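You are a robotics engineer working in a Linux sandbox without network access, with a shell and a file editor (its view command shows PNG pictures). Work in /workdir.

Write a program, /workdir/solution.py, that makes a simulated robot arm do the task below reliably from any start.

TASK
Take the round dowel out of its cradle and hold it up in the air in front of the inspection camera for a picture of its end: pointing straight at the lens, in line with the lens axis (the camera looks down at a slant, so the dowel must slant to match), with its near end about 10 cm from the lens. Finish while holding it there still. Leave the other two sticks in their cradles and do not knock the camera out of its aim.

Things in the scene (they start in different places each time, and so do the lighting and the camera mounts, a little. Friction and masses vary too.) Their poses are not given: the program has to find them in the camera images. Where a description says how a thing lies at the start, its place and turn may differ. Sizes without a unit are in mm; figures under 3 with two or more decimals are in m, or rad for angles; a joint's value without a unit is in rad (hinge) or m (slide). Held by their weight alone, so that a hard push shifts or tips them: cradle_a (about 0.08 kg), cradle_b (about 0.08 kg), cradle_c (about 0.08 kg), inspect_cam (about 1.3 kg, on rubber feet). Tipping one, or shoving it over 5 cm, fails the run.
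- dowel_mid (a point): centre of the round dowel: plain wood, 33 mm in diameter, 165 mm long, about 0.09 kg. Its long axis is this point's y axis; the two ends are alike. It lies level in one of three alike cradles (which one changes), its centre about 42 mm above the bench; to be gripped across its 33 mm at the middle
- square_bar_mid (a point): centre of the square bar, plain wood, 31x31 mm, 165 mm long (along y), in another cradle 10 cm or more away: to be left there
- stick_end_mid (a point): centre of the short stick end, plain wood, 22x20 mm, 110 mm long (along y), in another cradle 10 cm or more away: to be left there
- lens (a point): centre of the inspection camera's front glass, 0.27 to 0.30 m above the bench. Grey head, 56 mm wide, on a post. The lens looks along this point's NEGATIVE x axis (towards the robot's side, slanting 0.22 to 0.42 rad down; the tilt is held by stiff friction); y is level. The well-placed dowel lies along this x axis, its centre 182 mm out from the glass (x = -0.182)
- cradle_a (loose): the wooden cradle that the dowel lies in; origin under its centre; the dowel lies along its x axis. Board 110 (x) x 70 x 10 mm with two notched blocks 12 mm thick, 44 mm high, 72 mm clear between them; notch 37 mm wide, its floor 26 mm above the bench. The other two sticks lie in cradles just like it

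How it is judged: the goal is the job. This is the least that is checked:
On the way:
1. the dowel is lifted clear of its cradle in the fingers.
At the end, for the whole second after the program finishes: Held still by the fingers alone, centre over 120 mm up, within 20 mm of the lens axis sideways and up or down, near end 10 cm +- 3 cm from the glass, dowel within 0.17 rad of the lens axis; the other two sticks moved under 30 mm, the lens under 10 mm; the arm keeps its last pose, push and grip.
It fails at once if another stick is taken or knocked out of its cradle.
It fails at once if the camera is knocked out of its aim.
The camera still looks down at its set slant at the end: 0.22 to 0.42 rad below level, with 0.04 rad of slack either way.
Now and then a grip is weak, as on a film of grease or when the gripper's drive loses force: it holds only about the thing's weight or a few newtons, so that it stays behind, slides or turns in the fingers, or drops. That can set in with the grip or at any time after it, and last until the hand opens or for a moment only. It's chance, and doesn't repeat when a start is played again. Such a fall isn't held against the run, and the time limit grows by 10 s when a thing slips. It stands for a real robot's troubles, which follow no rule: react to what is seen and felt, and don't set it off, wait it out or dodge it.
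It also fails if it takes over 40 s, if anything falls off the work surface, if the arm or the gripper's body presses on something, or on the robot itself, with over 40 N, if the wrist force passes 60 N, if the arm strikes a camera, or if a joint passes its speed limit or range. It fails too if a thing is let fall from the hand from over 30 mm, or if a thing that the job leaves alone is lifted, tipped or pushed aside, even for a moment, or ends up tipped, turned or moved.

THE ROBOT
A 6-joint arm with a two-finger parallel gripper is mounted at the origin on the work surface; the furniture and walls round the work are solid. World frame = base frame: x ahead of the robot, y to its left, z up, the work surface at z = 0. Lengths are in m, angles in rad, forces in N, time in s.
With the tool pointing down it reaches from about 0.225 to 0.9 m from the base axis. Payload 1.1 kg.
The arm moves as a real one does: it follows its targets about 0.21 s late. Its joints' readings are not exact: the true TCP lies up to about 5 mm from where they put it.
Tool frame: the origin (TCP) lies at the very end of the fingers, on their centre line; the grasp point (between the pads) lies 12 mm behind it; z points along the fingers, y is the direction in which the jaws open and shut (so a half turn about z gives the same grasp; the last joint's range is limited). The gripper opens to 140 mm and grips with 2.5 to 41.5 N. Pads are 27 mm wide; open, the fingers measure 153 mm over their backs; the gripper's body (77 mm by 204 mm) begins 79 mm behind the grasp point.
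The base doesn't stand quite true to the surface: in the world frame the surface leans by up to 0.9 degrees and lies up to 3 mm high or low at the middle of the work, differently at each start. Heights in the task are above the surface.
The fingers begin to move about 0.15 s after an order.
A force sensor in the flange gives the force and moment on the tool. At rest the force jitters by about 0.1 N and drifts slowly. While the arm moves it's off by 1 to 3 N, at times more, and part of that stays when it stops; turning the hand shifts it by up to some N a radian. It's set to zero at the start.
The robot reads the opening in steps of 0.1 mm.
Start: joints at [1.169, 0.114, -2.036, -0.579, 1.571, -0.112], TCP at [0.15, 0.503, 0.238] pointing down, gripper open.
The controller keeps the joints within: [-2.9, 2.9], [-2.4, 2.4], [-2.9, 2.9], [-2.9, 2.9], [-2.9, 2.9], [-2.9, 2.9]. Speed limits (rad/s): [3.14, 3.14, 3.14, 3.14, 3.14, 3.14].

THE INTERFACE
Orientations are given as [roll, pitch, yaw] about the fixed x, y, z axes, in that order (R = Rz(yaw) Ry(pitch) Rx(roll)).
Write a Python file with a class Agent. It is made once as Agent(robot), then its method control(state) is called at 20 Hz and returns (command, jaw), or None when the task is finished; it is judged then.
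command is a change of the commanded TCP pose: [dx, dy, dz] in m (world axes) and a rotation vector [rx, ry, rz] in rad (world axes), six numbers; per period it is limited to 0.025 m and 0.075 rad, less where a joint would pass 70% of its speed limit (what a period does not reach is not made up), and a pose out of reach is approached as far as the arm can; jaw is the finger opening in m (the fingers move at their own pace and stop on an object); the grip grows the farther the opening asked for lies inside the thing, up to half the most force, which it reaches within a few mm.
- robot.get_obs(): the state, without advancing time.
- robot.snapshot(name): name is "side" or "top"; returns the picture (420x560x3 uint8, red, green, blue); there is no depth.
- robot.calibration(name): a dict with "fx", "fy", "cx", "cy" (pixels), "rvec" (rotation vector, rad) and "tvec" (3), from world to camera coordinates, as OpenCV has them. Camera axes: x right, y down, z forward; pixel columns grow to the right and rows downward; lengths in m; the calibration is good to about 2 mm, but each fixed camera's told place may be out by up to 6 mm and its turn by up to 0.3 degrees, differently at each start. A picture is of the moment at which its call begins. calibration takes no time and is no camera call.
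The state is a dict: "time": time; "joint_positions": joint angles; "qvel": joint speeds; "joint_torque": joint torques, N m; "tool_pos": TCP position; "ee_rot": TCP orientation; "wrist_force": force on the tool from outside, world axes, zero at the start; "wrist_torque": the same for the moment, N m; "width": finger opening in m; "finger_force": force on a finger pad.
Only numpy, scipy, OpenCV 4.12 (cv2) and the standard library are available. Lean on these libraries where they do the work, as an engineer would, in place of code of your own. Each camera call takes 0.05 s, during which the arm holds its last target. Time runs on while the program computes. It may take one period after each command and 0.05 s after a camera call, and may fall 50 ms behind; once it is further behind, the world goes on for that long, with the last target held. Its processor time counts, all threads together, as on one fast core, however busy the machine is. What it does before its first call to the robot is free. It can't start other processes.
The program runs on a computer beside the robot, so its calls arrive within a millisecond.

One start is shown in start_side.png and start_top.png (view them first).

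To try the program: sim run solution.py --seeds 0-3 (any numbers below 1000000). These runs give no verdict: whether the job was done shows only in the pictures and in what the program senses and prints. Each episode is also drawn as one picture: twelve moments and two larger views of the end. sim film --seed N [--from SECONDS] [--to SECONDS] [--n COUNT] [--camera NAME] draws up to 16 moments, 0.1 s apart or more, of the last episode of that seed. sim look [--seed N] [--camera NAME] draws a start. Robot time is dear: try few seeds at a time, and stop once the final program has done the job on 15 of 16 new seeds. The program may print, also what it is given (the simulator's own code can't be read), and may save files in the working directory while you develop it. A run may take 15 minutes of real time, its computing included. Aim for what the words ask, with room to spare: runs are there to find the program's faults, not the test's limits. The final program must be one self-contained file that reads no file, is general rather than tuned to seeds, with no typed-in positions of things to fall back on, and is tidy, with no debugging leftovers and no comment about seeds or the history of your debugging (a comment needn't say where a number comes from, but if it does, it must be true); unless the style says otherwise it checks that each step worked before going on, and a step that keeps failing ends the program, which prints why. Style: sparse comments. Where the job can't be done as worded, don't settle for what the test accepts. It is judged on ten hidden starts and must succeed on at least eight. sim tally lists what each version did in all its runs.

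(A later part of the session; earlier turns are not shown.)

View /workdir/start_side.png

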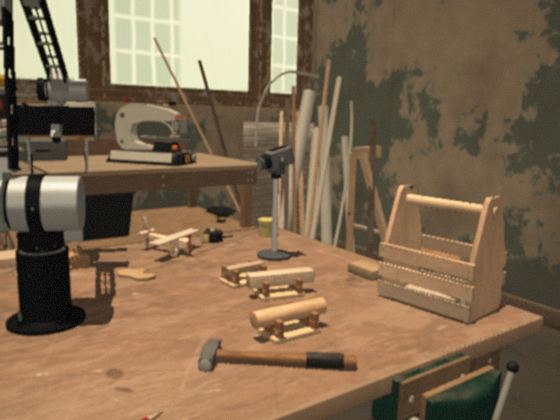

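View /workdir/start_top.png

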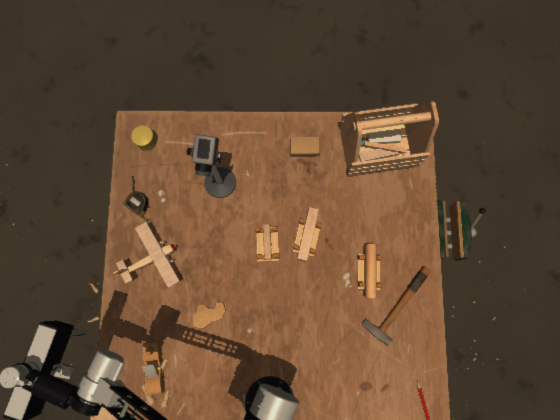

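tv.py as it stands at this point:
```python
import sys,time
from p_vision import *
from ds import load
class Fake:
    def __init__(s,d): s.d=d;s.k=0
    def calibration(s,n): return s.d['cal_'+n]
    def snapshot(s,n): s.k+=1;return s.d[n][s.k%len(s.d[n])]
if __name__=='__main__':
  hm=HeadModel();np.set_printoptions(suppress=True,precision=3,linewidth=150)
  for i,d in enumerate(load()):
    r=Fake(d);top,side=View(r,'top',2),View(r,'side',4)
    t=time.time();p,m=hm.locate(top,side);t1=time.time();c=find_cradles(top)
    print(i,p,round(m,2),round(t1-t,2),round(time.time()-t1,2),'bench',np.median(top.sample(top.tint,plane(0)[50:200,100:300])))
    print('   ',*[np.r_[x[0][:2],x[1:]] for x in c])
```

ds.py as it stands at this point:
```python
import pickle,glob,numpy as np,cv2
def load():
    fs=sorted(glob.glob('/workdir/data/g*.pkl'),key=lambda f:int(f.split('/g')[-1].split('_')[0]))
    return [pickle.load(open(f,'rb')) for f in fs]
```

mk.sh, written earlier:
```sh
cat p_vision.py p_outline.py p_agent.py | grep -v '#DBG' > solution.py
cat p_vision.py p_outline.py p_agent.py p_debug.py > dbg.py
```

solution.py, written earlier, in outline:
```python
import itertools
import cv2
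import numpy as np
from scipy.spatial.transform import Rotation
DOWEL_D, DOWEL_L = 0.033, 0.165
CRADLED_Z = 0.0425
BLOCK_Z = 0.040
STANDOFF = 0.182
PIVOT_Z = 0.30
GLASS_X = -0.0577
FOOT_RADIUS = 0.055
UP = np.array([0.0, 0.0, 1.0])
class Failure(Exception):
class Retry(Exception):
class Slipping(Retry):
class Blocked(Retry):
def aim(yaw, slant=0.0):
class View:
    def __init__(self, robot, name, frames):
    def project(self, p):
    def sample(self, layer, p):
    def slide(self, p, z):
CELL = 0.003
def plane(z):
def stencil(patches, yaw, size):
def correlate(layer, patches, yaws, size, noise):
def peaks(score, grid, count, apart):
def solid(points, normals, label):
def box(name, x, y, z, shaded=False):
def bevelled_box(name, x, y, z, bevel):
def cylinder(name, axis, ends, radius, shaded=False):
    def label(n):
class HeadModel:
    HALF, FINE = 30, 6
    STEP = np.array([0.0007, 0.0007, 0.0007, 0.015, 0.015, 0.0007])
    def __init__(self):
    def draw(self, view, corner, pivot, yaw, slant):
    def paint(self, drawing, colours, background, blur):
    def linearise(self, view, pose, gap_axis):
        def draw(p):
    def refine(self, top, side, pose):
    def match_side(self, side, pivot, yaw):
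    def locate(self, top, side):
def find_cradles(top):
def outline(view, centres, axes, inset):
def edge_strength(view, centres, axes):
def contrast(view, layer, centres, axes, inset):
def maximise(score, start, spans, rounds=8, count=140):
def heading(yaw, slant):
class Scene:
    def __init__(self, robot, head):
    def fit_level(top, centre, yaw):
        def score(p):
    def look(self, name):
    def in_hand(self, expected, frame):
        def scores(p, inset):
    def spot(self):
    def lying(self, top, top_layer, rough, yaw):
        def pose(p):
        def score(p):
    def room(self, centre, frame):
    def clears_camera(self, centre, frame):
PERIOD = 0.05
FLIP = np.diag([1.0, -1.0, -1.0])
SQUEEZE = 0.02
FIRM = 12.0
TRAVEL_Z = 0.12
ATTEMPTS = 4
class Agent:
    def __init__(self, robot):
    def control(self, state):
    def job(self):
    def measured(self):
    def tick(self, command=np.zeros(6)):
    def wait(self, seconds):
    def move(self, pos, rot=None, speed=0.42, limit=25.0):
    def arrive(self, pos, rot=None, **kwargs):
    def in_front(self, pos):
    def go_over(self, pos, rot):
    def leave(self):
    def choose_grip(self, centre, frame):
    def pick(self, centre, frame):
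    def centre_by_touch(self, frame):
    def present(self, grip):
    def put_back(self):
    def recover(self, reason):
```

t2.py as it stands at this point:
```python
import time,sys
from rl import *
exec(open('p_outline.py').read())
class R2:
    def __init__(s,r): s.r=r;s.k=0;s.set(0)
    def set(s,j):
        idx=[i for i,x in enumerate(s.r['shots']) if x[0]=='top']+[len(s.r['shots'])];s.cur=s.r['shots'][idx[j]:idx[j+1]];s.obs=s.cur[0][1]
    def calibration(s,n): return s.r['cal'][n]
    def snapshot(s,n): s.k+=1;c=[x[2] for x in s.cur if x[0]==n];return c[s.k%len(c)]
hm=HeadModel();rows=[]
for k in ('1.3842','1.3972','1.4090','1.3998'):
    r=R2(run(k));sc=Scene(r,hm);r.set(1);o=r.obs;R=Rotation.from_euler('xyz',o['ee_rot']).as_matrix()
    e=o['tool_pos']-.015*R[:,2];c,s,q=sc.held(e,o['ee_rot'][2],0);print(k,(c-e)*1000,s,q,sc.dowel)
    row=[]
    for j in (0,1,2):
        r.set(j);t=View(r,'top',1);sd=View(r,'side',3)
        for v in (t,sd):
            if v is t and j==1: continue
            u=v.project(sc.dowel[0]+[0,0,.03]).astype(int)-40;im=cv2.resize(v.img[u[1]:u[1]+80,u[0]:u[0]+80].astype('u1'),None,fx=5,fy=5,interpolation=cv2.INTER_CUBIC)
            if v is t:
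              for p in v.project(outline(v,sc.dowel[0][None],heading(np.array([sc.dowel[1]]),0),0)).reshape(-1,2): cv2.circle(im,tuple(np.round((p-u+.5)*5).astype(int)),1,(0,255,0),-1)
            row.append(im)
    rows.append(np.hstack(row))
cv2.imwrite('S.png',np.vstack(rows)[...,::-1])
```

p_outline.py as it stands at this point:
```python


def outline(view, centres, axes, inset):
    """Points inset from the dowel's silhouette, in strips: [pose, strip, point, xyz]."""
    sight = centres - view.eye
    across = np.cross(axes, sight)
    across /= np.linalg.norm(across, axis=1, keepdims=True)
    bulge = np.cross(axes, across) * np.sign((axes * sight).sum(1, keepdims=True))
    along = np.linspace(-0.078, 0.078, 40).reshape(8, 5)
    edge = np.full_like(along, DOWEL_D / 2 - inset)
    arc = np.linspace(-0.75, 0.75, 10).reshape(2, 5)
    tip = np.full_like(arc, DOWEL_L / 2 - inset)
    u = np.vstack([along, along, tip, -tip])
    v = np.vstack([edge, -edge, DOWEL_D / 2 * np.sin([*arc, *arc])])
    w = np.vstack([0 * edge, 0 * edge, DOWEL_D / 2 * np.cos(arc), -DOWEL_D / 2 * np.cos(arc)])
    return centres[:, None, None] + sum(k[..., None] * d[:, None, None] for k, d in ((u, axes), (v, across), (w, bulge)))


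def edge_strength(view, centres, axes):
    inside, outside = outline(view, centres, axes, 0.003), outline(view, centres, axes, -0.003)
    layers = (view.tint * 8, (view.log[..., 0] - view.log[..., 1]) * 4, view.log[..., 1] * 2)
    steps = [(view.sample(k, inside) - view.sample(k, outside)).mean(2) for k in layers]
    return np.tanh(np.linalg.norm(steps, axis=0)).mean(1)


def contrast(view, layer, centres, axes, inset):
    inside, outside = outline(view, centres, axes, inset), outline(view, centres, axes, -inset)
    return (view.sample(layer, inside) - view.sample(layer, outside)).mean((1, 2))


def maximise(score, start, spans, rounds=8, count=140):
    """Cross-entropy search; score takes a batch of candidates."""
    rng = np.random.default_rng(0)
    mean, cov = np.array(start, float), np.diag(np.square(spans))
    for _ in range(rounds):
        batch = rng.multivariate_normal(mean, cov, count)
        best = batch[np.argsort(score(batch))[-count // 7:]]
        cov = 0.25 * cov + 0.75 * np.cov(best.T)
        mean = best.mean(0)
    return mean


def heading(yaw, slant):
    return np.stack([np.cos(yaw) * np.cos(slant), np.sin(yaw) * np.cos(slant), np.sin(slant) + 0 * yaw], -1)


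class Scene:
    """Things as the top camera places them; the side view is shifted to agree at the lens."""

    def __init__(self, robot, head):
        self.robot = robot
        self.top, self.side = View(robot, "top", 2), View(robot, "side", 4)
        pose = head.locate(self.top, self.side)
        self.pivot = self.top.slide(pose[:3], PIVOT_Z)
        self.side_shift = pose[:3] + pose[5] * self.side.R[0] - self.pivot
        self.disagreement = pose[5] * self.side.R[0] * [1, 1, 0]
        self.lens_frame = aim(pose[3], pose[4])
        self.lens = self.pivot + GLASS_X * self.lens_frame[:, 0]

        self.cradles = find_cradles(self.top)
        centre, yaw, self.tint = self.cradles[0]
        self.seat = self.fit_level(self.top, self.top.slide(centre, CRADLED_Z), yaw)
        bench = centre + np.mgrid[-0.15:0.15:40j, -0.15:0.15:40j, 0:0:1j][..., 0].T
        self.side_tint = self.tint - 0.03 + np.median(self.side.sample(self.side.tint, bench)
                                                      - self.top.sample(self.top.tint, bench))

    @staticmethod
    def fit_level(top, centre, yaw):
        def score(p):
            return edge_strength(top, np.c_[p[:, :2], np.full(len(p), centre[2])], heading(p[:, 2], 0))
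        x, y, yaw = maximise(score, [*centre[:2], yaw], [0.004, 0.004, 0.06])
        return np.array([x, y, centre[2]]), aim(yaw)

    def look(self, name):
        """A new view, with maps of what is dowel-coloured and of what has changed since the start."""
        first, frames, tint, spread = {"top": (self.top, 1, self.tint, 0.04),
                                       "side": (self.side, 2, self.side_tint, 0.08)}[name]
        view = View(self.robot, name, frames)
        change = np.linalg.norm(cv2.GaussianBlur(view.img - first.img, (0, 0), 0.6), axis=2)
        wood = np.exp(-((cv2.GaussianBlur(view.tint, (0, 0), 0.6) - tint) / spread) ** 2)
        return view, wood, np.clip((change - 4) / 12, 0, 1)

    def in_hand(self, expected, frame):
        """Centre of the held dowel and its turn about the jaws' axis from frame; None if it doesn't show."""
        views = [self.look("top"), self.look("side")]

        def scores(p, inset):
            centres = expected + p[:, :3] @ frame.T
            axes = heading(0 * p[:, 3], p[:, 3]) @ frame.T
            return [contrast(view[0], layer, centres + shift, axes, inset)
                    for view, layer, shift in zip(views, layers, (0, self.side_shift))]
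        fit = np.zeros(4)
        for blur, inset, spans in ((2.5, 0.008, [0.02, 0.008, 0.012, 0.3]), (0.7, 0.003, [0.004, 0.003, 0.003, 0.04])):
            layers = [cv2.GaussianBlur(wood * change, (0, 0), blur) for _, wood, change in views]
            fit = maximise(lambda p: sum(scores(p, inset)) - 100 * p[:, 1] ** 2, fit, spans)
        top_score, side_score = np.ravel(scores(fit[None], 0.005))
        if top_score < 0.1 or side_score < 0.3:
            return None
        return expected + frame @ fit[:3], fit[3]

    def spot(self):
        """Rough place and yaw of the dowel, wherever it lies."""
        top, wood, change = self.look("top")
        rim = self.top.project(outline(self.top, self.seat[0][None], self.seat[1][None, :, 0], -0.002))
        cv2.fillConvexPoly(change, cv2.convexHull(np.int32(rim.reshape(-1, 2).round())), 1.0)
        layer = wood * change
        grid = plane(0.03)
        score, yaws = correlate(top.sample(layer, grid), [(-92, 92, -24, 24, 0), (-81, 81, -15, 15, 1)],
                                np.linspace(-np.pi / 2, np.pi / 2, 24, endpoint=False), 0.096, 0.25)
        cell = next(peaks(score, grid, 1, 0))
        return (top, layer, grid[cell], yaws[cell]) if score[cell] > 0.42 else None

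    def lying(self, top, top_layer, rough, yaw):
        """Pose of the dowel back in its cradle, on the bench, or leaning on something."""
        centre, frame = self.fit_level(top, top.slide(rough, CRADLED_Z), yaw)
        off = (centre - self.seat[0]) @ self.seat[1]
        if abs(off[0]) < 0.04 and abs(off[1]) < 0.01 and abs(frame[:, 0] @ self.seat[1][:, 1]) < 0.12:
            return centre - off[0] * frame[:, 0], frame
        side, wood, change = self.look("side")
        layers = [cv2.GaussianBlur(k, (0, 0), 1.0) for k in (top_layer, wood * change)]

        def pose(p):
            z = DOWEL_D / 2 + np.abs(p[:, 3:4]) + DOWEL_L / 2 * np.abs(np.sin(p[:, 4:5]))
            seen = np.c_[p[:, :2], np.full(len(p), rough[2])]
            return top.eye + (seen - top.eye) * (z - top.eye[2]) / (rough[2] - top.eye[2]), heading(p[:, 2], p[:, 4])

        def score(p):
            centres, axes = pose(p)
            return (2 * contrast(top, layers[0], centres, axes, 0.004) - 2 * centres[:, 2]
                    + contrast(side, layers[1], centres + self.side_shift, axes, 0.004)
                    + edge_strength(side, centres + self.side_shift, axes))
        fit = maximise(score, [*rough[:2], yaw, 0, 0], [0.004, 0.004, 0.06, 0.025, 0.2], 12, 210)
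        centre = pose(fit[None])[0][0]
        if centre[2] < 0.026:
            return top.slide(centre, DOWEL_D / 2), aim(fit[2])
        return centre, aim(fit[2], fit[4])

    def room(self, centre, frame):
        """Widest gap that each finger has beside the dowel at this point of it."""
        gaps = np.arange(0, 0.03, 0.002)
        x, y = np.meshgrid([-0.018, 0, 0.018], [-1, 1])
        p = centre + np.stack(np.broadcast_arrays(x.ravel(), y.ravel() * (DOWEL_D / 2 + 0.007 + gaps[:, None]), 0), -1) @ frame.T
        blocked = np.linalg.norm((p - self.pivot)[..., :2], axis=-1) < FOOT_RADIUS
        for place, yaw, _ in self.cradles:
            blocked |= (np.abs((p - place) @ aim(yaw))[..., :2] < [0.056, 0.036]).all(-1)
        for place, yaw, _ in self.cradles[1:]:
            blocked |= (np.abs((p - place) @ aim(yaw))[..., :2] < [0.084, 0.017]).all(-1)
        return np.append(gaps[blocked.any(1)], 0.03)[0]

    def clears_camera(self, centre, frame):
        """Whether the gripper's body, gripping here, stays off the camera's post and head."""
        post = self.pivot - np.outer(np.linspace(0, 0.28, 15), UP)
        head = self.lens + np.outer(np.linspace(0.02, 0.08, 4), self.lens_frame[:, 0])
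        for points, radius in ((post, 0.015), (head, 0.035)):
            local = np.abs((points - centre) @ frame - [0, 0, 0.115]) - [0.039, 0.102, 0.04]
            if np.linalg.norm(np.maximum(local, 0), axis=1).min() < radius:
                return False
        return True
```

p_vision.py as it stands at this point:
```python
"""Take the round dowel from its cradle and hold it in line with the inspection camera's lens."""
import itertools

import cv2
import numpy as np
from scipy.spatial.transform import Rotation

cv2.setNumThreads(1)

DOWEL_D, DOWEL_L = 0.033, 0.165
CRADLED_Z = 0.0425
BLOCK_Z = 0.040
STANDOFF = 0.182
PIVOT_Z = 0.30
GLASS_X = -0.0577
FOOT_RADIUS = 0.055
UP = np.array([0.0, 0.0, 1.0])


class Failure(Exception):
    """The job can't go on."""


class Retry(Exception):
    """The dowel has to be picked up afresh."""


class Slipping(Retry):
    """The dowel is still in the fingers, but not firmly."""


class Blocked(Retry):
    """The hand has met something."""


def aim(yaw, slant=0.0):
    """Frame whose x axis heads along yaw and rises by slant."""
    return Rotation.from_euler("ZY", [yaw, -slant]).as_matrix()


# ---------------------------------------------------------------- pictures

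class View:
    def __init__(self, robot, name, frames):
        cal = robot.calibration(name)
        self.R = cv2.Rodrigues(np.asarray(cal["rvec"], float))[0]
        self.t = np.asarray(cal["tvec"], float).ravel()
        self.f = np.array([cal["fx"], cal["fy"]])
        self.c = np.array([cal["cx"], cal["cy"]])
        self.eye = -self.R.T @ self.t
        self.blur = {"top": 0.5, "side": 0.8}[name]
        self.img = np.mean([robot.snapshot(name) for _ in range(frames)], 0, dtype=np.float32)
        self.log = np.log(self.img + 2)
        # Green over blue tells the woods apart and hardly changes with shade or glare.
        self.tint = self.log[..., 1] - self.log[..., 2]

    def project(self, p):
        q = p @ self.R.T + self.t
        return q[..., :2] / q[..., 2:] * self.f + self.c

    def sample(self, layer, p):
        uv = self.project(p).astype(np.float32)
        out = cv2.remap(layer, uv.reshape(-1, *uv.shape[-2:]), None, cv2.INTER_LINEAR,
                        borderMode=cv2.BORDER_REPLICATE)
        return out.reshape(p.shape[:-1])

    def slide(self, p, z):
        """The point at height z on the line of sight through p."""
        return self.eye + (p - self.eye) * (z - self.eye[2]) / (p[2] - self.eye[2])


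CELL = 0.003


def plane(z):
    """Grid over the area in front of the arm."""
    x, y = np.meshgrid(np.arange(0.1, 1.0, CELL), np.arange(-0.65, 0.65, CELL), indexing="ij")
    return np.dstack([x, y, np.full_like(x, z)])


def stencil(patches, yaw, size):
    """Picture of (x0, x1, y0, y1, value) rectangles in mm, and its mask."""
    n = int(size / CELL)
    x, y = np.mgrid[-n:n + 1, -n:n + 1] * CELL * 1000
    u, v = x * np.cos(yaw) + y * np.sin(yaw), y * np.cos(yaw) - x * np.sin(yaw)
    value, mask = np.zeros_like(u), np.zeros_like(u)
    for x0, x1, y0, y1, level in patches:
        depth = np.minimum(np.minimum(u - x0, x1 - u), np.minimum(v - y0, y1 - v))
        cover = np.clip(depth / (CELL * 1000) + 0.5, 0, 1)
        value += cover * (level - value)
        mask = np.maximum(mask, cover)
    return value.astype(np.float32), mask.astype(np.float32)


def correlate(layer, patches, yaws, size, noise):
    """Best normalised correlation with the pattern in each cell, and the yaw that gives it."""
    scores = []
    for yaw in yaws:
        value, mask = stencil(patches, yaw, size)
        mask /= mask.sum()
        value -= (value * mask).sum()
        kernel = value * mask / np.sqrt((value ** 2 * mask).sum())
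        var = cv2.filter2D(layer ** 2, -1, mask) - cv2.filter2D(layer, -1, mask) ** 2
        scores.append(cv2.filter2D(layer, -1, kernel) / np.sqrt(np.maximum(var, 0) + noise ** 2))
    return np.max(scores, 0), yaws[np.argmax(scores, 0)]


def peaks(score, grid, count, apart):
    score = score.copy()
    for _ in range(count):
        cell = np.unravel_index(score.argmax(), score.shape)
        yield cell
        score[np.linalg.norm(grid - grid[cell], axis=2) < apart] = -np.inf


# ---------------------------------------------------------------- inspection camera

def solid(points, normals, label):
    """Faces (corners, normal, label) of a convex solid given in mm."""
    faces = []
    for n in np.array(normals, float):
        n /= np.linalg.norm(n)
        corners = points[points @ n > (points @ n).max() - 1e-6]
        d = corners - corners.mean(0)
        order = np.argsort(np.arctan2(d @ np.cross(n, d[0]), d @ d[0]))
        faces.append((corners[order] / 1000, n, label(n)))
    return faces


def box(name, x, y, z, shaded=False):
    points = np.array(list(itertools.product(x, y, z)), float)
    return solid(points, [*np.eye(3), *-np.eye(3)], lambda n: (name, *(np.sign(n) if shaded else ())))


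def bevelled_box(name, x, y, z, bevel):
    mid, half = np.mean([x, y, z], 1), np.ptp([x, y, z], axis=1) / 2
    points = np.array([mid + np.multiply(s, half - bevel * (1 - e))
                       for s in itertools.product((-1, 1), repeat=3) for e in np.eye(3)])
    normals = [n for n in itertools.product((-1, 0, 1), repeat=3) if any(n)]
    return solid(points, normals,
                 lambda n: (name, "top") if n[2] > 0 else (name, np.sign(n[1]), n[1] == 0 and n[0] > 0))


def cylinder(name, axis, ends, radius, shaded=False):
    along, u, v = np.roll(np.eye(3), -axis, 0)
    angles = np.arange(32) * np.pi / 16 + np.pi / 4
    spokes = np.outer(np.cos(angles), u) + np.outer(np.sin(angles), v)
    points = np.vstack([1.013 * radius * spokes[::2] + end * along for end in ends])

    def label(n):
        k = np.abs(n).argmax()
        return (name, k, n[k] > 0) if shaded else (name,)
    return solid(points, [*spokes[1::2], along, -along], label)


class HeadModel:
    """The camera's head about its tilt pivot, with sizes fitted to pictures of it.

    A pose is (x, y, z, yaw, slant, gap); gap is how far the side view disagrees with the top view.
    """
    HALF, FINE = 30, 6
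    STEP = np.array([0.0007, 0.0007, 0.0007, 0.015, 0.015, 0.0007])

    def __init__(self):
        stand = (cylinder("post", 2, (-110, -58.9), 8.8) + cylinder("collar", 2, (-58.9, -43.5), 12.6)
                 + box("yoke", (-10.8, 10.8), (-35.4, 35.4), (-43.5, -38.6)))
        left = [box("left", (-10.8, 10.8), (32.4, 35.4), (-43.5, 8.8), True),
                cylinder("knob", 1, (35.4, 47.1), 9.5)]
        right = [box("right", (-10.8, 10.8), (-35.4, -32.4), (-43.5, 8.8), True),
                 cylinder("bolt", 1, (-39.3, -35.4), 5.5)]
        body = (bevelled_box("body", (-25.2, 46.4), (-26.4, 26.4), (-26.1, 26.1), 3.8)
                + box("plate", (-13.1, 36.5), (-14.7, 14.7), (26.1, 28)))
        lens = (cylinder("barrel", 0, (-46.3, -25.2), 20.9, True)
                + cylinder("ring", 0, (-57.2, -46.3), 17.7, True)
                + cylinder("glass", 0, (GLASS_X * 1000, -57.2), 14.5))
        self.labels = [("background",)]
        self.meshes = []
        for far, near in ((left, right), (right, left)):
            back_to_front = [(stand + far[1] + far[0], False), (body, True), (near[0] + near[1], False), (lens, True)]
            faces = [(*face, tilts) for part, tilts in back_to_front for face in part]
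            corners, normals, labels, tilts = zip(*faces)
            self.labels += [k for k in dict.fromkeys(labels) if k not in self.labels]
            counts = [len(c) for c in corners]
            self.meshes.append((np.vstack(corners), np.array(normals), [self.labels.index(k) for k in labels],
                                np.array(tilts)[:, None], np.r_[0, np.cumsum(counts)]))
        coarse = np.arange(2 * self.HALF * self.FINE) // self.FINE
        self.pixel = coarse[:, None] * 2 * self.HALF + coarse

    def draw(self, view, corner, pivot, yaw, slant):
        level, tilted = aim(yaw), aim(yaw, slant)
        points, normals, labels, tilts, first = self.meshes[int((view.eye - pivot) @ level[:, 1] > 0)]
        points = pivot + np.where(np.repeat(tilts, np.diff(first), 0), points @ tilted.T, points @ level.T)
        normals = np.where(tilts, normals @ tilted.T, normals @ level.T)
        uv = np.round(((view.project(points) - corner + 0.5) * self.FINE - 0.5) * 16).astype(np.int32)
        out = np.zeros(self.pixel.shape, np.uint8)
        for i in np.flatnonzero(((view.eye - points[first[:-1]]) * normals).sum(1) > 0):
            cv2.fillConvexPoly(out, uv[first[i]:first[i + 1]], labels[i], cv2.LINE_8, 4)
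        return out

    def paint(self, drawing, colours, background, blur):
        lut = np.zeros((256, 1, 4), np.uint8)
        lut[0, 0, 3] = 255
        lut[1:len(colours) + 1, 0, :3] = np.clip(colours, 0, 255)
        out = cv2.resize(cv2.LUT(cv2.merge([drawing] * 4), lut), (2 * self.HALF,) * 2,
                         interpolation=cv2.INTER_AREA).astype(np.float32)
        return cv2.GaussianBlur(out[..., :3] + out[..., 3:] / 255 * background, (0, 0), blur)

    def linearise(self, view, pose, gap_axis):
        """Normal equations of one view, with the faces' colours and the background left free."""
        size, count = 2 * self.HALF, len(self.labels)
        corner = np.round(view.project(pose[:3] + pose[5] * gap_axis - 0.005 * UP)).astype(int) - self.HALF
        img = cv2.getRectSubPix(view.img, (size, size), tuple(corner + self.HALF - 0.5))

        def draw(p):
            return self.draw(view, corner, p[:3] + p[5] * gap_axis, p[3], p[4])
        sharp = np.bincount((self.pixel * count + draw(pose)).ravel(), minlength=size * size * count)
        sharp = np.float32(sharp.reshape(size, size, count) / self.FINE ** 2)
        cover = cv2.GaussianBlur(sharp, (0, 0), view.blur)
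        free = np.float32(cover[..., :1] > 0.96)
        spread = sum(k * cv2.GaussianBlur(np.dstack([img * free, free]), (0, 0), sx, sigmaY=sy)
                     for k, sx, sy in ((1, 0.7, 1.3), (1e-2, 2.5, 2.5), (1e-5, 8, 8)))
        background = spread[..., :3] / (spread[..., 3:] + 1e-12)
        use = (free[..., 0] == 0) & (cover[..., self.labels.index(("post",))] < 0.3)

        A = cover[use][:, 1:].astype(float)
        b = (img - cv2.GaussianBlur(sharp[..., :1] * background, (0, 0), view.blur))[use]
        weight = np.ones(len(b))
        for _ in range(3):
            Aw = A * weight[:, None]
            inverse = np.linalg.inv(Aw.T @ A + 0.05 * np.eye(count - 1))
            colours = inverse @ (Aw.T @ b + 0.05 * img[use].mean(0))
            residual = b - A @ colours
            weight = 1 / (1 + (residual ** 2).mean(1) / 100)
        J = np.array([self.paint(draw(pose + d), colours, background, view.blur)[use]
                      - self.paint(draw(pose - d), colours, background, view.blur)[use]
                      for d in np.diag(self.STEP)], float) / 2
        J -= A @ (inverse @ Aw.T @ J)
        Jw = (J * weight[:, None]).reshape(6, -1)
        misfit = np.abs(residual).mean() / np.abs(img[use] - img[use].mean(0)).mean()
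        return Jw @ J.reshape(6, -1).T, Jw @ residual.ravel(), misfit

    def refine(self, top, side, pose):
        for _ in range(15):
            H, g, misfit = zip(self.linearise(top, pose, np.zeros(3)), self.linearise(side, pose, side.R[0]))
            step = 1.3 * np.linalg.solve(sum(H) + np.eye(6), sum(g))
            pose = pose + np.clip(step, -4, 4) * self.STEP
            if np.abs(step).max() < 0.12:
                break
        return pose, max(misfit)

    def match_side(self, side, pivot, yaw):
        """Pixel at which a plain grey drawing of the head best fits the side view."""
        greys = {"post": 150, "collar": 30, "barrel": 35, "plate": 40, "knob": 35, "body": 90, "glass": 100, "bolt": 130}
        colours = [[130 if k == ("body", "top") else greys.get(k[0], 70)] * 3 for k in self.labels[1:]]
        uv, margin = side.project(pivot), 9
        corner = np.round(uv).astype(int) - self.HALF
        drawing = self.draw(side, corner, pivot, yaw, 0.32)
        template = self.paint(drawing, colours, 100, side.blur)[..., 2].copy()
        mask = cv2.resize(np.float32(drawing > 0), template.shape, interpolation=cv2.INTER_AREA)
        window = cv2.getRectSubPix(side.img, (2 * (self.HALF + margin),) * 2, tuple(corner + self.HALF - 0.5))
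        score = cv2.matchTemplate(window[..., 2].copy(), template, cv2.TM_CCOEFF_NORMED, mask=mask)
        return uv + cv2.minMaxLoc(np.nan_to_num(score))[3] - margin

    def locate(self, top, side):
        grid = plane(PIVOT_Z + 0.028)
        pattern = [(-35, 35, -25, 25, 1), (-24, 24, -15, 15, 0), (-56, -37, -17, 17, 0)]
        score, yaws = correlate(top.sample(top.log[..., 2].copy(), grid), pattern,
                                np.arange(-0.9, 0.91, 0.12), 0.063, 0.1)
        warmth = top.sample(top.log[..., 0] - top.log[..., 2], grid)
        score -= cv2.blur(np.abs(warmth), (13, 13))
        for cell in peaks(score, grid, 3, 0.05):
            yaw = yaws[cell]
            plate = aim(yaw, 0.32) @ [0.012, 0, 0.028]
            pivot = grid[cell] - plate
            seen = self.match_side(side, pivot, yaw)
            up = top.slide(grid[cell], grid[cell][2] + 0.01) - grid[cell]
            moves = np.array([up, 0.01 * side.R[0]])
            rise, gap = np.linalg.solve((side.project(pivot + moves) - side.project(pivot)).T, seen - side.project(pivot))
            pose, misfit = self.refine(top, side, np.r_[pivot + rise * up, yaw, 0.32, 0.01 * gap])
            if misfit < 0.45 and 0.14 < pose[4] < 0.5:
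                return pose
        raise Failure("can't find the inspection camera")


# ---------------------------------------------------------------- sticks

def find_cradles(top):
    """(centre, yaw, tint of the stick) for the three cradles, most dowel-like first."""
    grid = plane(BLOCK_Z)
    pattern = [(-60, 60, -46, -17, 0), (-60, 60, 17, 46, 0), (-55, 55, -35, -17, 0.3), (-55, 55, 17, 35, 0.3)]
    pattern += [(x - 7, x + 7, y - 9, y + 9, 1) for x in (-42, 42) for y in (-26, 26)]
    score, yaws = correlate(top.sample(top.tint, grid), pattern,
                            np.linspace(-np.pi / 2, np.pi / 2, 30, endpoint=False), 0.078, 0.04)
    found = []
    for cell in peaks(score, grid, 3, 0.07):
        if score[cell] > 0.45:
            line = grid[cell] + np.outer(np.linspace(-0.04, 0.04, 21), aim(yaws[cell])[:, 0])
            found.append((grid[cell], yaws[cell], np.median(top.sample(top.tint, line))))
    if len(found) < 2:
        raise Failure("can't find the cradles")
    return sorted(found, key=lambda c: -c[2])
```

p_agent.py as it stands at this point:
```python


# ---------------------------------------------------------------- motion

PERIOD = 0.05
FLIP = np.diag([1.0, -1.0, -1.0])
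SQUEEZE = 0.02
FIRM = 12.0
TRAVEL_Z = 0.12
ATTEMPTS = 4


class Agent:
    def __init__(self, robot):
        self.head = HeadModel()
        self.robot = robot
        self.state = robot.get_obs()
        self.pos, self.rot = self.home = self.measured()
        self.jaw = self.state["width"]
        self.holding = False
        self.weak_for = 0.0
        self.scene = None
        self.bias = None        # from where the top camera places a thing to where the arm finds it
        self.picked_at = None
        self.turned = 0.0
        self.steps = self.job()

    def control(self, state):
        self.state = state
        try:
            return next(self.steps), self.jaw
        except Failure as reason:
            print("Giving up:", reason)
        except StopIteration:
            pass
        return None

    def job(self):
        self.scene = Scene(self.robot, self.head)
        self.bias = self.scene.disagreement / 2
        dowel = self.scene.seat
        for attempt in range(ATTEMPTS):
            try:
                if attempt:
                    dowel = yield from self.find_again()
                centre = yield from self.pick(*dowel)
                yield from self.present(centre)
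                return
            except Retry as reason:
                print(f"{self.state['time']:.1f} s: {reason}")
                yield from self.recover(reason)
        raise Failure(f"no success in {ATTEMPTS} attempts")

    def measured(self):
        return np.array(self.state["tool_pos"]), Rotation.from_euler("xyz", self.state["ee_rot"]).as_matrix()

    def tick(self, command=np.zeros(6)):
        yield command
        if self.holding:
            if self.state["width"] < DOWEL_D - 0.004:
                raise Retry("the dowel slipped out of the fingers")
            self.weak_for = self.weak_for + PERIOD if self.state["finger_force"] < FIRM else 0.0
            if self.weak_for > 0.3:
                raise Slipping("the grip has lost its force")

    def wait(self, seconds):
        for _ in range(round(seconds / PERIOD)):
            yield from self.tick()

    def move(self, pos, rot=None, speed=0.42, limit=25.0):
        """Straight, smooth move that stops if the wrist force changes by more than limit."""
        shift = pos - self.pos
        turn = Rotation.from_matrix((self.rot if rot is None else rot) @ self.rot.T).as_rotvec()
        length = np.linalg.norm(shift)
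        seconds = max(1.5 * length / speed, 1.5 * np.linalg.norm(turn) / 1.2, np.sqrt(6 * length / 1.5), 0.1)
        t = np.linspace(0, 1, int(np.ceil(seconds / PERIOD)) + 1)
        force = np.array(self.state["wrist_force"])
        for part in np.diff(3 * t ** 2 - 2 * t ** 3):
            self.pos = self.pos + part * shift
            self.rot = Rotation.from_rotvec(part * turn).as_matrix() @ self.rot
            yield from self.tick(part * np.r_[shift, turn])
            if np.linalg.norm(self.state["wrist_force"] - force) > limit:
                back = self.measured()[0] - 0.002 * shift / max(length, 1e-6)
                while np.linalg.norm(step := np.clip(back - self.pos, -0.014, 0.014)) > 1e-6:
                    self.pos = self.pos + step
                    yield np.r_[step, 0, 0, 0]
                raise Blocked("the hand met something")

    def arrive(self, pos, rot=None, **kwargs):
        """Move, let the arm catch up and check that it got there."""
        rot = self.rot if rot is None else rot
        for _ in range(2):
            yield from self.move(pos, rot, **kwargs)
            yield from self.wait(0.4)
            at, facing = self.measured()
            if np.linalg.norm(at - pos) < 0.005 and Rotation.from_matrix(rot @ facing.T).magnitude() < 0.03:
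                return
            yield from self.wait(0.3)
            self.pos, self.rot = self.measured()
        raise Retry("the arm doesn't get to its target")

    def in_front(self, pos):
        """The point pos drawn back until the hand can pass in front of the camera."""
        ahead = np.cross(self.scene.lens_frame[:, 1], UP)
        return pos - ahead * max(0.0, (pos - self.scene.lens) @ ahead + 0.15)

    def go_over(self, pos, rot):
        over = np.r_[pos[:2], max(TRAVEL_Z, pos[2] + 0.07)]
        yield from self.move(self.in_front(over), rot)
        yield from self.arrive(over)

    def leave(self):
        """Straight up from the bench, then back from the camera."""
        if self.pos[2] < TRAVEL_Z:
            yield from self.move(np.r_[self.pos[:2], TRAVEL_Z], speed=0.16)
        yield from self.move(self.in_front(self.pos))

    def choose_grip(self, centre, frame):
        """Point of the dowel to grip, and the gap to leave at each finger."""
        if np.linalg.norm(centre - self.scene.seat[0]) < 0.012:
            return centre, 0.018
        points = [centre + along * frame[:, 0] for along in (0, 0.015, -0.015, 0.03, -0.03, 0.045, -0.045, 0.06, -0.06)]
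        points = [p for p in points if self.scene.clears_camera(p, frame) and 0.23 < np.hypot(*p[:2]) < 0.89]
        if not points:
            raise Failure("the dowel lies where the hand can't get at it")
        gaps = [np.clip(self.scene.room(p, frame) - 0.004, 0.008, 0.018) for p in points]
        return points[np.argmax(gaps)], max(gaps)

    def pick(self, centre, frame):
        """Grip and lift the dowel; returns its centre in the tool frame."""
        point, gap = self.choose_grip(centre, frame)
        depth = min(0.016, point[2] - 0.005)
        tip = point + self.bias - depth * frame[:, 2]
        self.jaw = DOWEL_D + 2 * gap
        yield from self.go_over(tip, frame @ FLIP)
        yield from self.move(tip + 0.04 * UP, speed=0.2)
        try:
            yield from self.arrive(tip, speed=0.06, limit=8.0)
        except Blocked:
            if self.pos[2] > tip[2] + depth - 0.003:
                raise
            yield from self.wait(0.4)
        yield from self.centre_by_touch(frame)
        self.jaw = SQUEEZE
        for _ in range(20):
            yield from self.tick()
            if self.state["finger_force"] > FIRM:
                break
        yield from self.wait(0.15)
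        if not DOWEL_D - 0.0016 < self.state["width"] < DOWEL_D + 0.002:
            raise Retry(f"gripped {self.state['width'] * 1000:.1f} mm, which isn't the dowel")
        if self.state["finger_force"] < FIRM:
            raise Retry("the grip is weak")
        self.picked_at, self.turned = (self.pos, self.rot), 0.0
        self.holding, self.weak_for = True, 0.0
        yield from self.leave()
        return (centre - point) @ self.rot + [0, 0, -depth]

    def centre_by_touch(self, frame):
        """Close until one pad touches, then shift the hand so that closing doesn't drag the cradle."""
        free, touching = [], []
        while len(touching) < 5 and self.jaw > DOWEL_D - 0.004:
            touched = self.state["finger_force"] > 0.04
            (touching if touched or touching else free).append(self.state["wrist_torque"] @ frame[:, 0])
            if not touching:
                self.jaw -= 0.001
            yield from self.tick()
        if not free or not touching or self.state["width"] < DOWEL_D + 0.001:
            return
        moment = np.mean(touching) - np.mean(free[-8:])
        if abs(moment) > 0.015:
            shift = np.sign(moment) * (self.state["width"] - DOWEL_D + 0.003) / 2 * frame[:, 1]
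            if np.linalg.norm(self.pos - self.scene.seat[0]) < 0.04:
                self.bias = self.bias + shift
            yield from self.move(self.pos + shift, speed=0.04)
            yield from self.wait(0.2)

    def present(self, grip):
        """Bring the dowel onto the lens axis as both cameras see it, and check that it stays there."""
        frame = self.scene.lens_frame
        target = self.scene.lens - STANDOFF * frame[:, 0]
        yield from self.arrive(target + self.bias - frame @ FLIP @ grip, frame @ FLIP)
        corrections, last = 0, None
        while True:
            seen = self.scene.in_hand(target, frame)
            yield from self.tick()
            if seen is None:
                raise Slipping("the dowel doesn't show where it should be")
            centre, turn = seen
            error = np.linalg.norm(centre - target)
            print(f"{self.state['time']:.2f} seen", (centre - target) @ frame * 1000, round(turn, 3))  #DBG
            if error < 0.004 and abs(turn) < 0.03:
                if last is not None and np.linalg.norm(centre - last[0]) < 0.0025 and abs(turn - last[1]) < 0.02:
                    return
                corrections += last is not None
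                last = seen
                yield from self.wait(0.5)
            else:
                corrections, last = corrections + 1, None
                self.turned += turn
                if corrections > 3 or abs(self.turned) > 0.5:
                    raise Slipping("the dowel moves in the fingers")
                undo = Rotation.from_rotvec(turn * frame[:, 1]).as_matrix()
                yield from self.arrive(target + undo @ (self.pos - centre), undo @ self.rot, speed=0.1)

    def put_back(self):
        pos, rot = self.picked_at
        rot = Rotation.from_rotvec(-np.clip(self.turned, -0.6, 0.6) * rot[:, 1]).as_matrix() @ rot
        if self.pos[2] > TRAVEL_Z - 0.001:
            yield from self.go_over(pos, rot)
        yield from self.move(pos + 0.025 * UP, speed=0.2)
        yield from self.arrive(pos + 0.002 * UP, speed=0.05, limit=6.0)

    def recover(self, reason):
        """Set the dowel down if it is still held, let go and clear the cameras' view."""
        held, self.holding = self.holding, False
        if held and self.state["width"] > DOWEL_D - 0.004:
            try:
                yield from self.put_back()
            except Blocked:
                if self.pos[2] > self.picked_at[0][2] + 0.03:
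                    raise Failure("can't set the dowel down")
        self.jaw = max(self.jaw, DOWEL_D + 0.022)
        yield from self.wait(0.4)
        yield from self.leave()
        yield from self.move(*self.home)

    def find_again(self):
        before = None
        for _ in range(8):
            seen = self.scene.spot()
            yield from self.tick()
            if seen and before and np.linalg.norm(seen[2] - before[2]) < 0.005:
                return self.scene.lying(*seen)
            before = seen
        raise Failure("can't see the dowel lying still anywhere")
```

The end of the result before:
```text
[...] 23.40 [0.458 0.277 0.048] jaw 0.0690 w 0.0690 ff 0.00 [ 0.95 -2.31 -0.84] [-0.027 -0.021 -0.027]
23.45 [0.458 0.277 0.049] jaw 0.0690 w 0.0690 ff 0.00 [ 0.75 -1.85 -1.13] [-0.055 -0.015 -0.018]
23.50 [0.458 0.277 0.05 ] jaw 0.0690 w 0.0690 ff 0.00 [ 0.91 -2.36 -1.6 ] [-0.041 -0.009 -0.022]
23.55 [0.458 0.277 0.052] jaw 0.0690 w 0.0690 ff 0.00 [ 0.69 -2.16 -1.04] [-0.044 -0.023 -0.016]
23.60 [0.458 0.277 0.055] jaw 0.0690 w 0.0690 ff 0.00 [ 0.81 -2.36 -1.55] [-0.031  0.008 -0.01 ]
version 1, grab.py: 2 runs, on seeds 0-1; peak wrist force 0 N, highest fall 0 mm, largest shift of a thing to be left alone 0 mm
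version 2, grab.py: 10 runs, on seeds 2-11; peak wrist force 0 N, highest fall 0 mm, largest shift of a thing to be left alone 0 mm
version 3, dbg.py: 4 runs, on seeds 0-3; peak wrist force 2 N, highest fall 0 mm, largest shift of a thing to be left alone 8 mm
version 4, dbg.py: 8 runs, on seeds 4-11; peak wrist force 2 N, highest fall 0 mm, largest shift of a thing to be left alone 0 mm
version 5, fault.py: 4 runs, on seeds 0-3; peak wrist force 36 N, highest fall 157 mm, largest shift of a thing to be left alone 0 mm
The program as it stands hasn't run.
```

```bash
cd /workdir; python3 - <<'E'
s=open('p_outline.py').read()
s=s[:s.index('    def room(')]+'''    def room(self, points, frame):
        """For each point of the dowel, the widest gap the fingers have beside it, going by the first picture."""
        log = cv2.GaussianBlur(self.top.log, (0, 0), 0.7)
        log -= [np.median(self.top.sample(k.copy(), self.bench)) for k in np.moveaxis(log, 2, 0)]
        clutter = np.float32((np.abs(np.diff(log)).max(2) > 0.07) | (log[..., 1] > 0.3))
        gaps = np.arange(0, 0.03, 0.002)
        x, y, z = np.meshgrid(np.linspace(-0.018, 0.018, 7), [-1, 1], [0.0, 0.035])
        beside = np.stack(np.broadcast_arrays(x.ravel(), y.ravel() * (DOWEL_D / 2 + 0.005 + gaps[:, None]), z.ravel()), -1)
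        blocked = self.top.sample(clutter, points[:, None, None] + beside @ frame.T).mean(2) > 0.03
        return np.array([np.append(gaps[row], 0.03)[0] for row in blocked])

    def clears_camera(self, point, frame):
        """Whether the gripper's body and the wrist, gripping here, stay off the camera's post and head."""
        post = self.pivot - np.outer(np.linspace(0, 0.28, 15), UP)
        head = self.lens + np.outer(np.linspace(0.02, 0.08, 4), self.lens_frame[:, 0])
        for spheres, radius in ((post, 0.015), (head, 0.035)):
            for height, half in ((0.165, [0.039, 0.102, 0.085]), (0.25, [0.035, 0.035, 0.09])):
                outside = np.abs((spheres - point) @ frame - height * UP) - half
                if np.linalg.norm(np.maximum(outside, 0), axis=1).min() < radius:
                    return False
        return True
'''
s=s.replace("        bench = centre + np.mgrid[-0.15:0.15:40j, -0.15:0.15:40j, 0:0:1j][..., 0].T\n","        self.bench = centre * [1, 1, 0] + np.mgrid[-0.2:0.2:50j, -0.2:0.2:50j, 0:0:1j][..., 0].T\n")
s=s.replace("self.side.tint, bench)","self.side.tint, self.bench)").replace("self.top.tint, bench)","self.top.tint, self.bench)")
s=s.replace("- 100 * p[:, 1] ** 2","- 300 * p[:, 1] ** 2").replace("""        top_score, side_score = np.ravel(scores(fit[None], 0.005))
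        if top_score < 0.1 or side_score < 0.3:
""","""        if scores(fit[None], 0.005)[1][0] < 0.3:
""")
s=s.replace('''"""Pose of the dowel back in its cradle, on the bench, or leaning on something."""''','''"""Where to grip the dowel: back in its cradle, on the bench, or leaning on something."""''')
open('p_outline.py','w').write(s)
s=open('p_vision.py').read().replace("FOOT_RADIUS = 0.055\n","");open('p_vision.py','w').write(s)
s=open('p_agent.py').read()
a=s.index('    def choose_grip');b=s.index('        yield from self.centre_by_touch')
s=s[:a]+'''    def choose_grip(self, centre, frame):
        """Point of a stray dowel to grip, and the gap to leave at each finger."""
        points = [centre + along * frame[:, 0] for along in sorted(np.linspace(-0.06, 0.06, 13), key=abs)]
        points = np.array([p for p in points if self.scene.clears_camera(p, frame) and 0.23 < np.hypot(*p[:2]) < 0.89
                           and all(np.linalg.norm(p - q) > 0.025 for q in self.blocked_at)])
        if not len(points):
            raise Failure("the dowel lies where the hand can't get at it")
        gaps = np.clip(self.scene.room(points, frame) - 0.008, 0.006, 0.018)
        best = np.argmax(gaps - 0.05 * np.linalg.norm(points - centre, axis=1))
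        return points[best], max(gaps[best], 0.01)

    def pick(self, centre, frame):
        """Grip and lift the dowel; returns its centre in the tool frame."""
        cradled = np.linalg.norm(centre - self.scene.seat[0]) < 0.012
        point, gap = (centre, 0.018) if cradled else self.choose_grip(centre, frame)
        depth = min(0.016, point[2] - 0.005)
        tip = point + self.bias - depth * frame[:, 2]
        self.jaw = DOWEL_D + 2 * gap
        yield from self.go_over(tip, frame @ FLIP)
        try:
            yield from self.move(tip + (0.04 if cradled else 0.07) * UP, speed=0.2)
            yield from self.arrive(tip, speed=0.06 if cradled else 0.045, limit=6.0)
        except Blocked:
            if self.pos[2] > point[2] - 0.002:
                self.blocked_at.append(point)
                raise
            yield from self.wait(0.4)
'''+s[b:]
s=s.replace("self.centre_by_touch(frame)\n","self.centre_by_touch(frame, cradled)\n").replace("def centre_by_touch(self, frame):","def centre_by_touch(self, frame, cradled):").replace("if np.linalg.norm(self.pos - self.scene.seat[0]) < 0.04:","if cradled:")
s=s.replace("        self.turned = 0.0\n        self.steps","        self.turned = 0.0\n        self.blocked_at = []\n        self.steps")
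s=s.replace("            if self.weak_for > 0.3:","            if self.weak_for > 0.3 and not self.setting_down:").replace("self.holding = False\n        self.weak","self.holding = self.setting_down = False\n        self.weak")
a=s.index('    def put_back');b=s.index('    def find_again')
s=s[:a]+'''    def put_back(self):
        pos, rot = self.picked_at
        rot = Rotation.from_rotvec(-np.clip(self.turned, -0.6, 0.6) * rot[:, 1]).as_matrix() @ rot
        yield from self.wait(0.2)
        if self.pos[2] > TRAVEL_Z - 0.001:
            yield from self.go_over(pos, rot)
        if self.pos[2] > pos[2] + 0.035:
            yield from self.move(pos + 0.035 * UP, speed=0.2)
        yield from self.arrive(pos + 0.002 * UP, speed=0.05, limit=6.0)

    def recover(self):
        """Set the dowel down if it is still held, let go and clear the cameras' view."""
        if self.holding:
            self.setting_down = True
            try:
                yield from self.put_back()
            except Retry as reason:
                if self.state["width"] > DOWEL_D - 0.004 and self.pos[2] > self.picked_at[0][2] + 0.028:
                    raise Failure(f"can't set the dowel down: {reason}")
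        self.holding = self.setting_down = False
        self.jaw = max(self.jaw, DOWEL_D + 0.02)
        yield from self.wait(0.4)
        try:
            yield from self.leave()
            yield from self.move(*self.home)
        except Blocked as reason:
            raise Failure(f"can't withdraw: {reason}")

'''+s[b:]
s=s.replace("self.recover(reason)","self.recover()").replace("raise Slipping(","raise Retry(")
open('p_agent.py','w').write(s)
s=open('p_vision.py').read().replace('''class Slipping(Retry):
    """The dowel is still in the fingers, but not firmly."""


''','');open('p_vision.py','w').write(s)
E
sh mk.sh; python3 - <<'E'
from solution import *
from tv import Fake
from ds import load
hm=HeadModel();ims=[]
for i in (3,4,6,11):
    sc=Scene(Fake(load()[i]),hm);self=sc
    log = cv2.GaussianBlur(self.top.log, (0, 0), 0.7)
    log -= [np.median(self.top.sample(k.copy(), self.bench)) for k in np.moveaxis(log, 2, 0)]
    clutter = np.float32((np.abs(np.diff(log)).max(2) > 0.07) | (log[..., 1] > 0.3))
    im=sc.top.img.copy();im[clutter>0,2]=255;ims.append(im[80:,80:480])
    if i==3:
        f=aim(.062);print(sc.room(np.array([0.4596,0.2746,0.0165])+np.outer(np.linspace(-.06,.06,13),f[:,0]),f))
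cv2.imwrite('S.png',cv2.resize(np.vstack([np.hstack(ims[:2]),np.hstack(ims[2:])]).astype('u1'),None,fx=2,fy=2)[...,::-1])
E
```

View /workdir/S.png

```text
[0.    0.    0.    0.    0.    0.    0.    0.    0.    0.014 0.03  0.03
 0.03 ]
```

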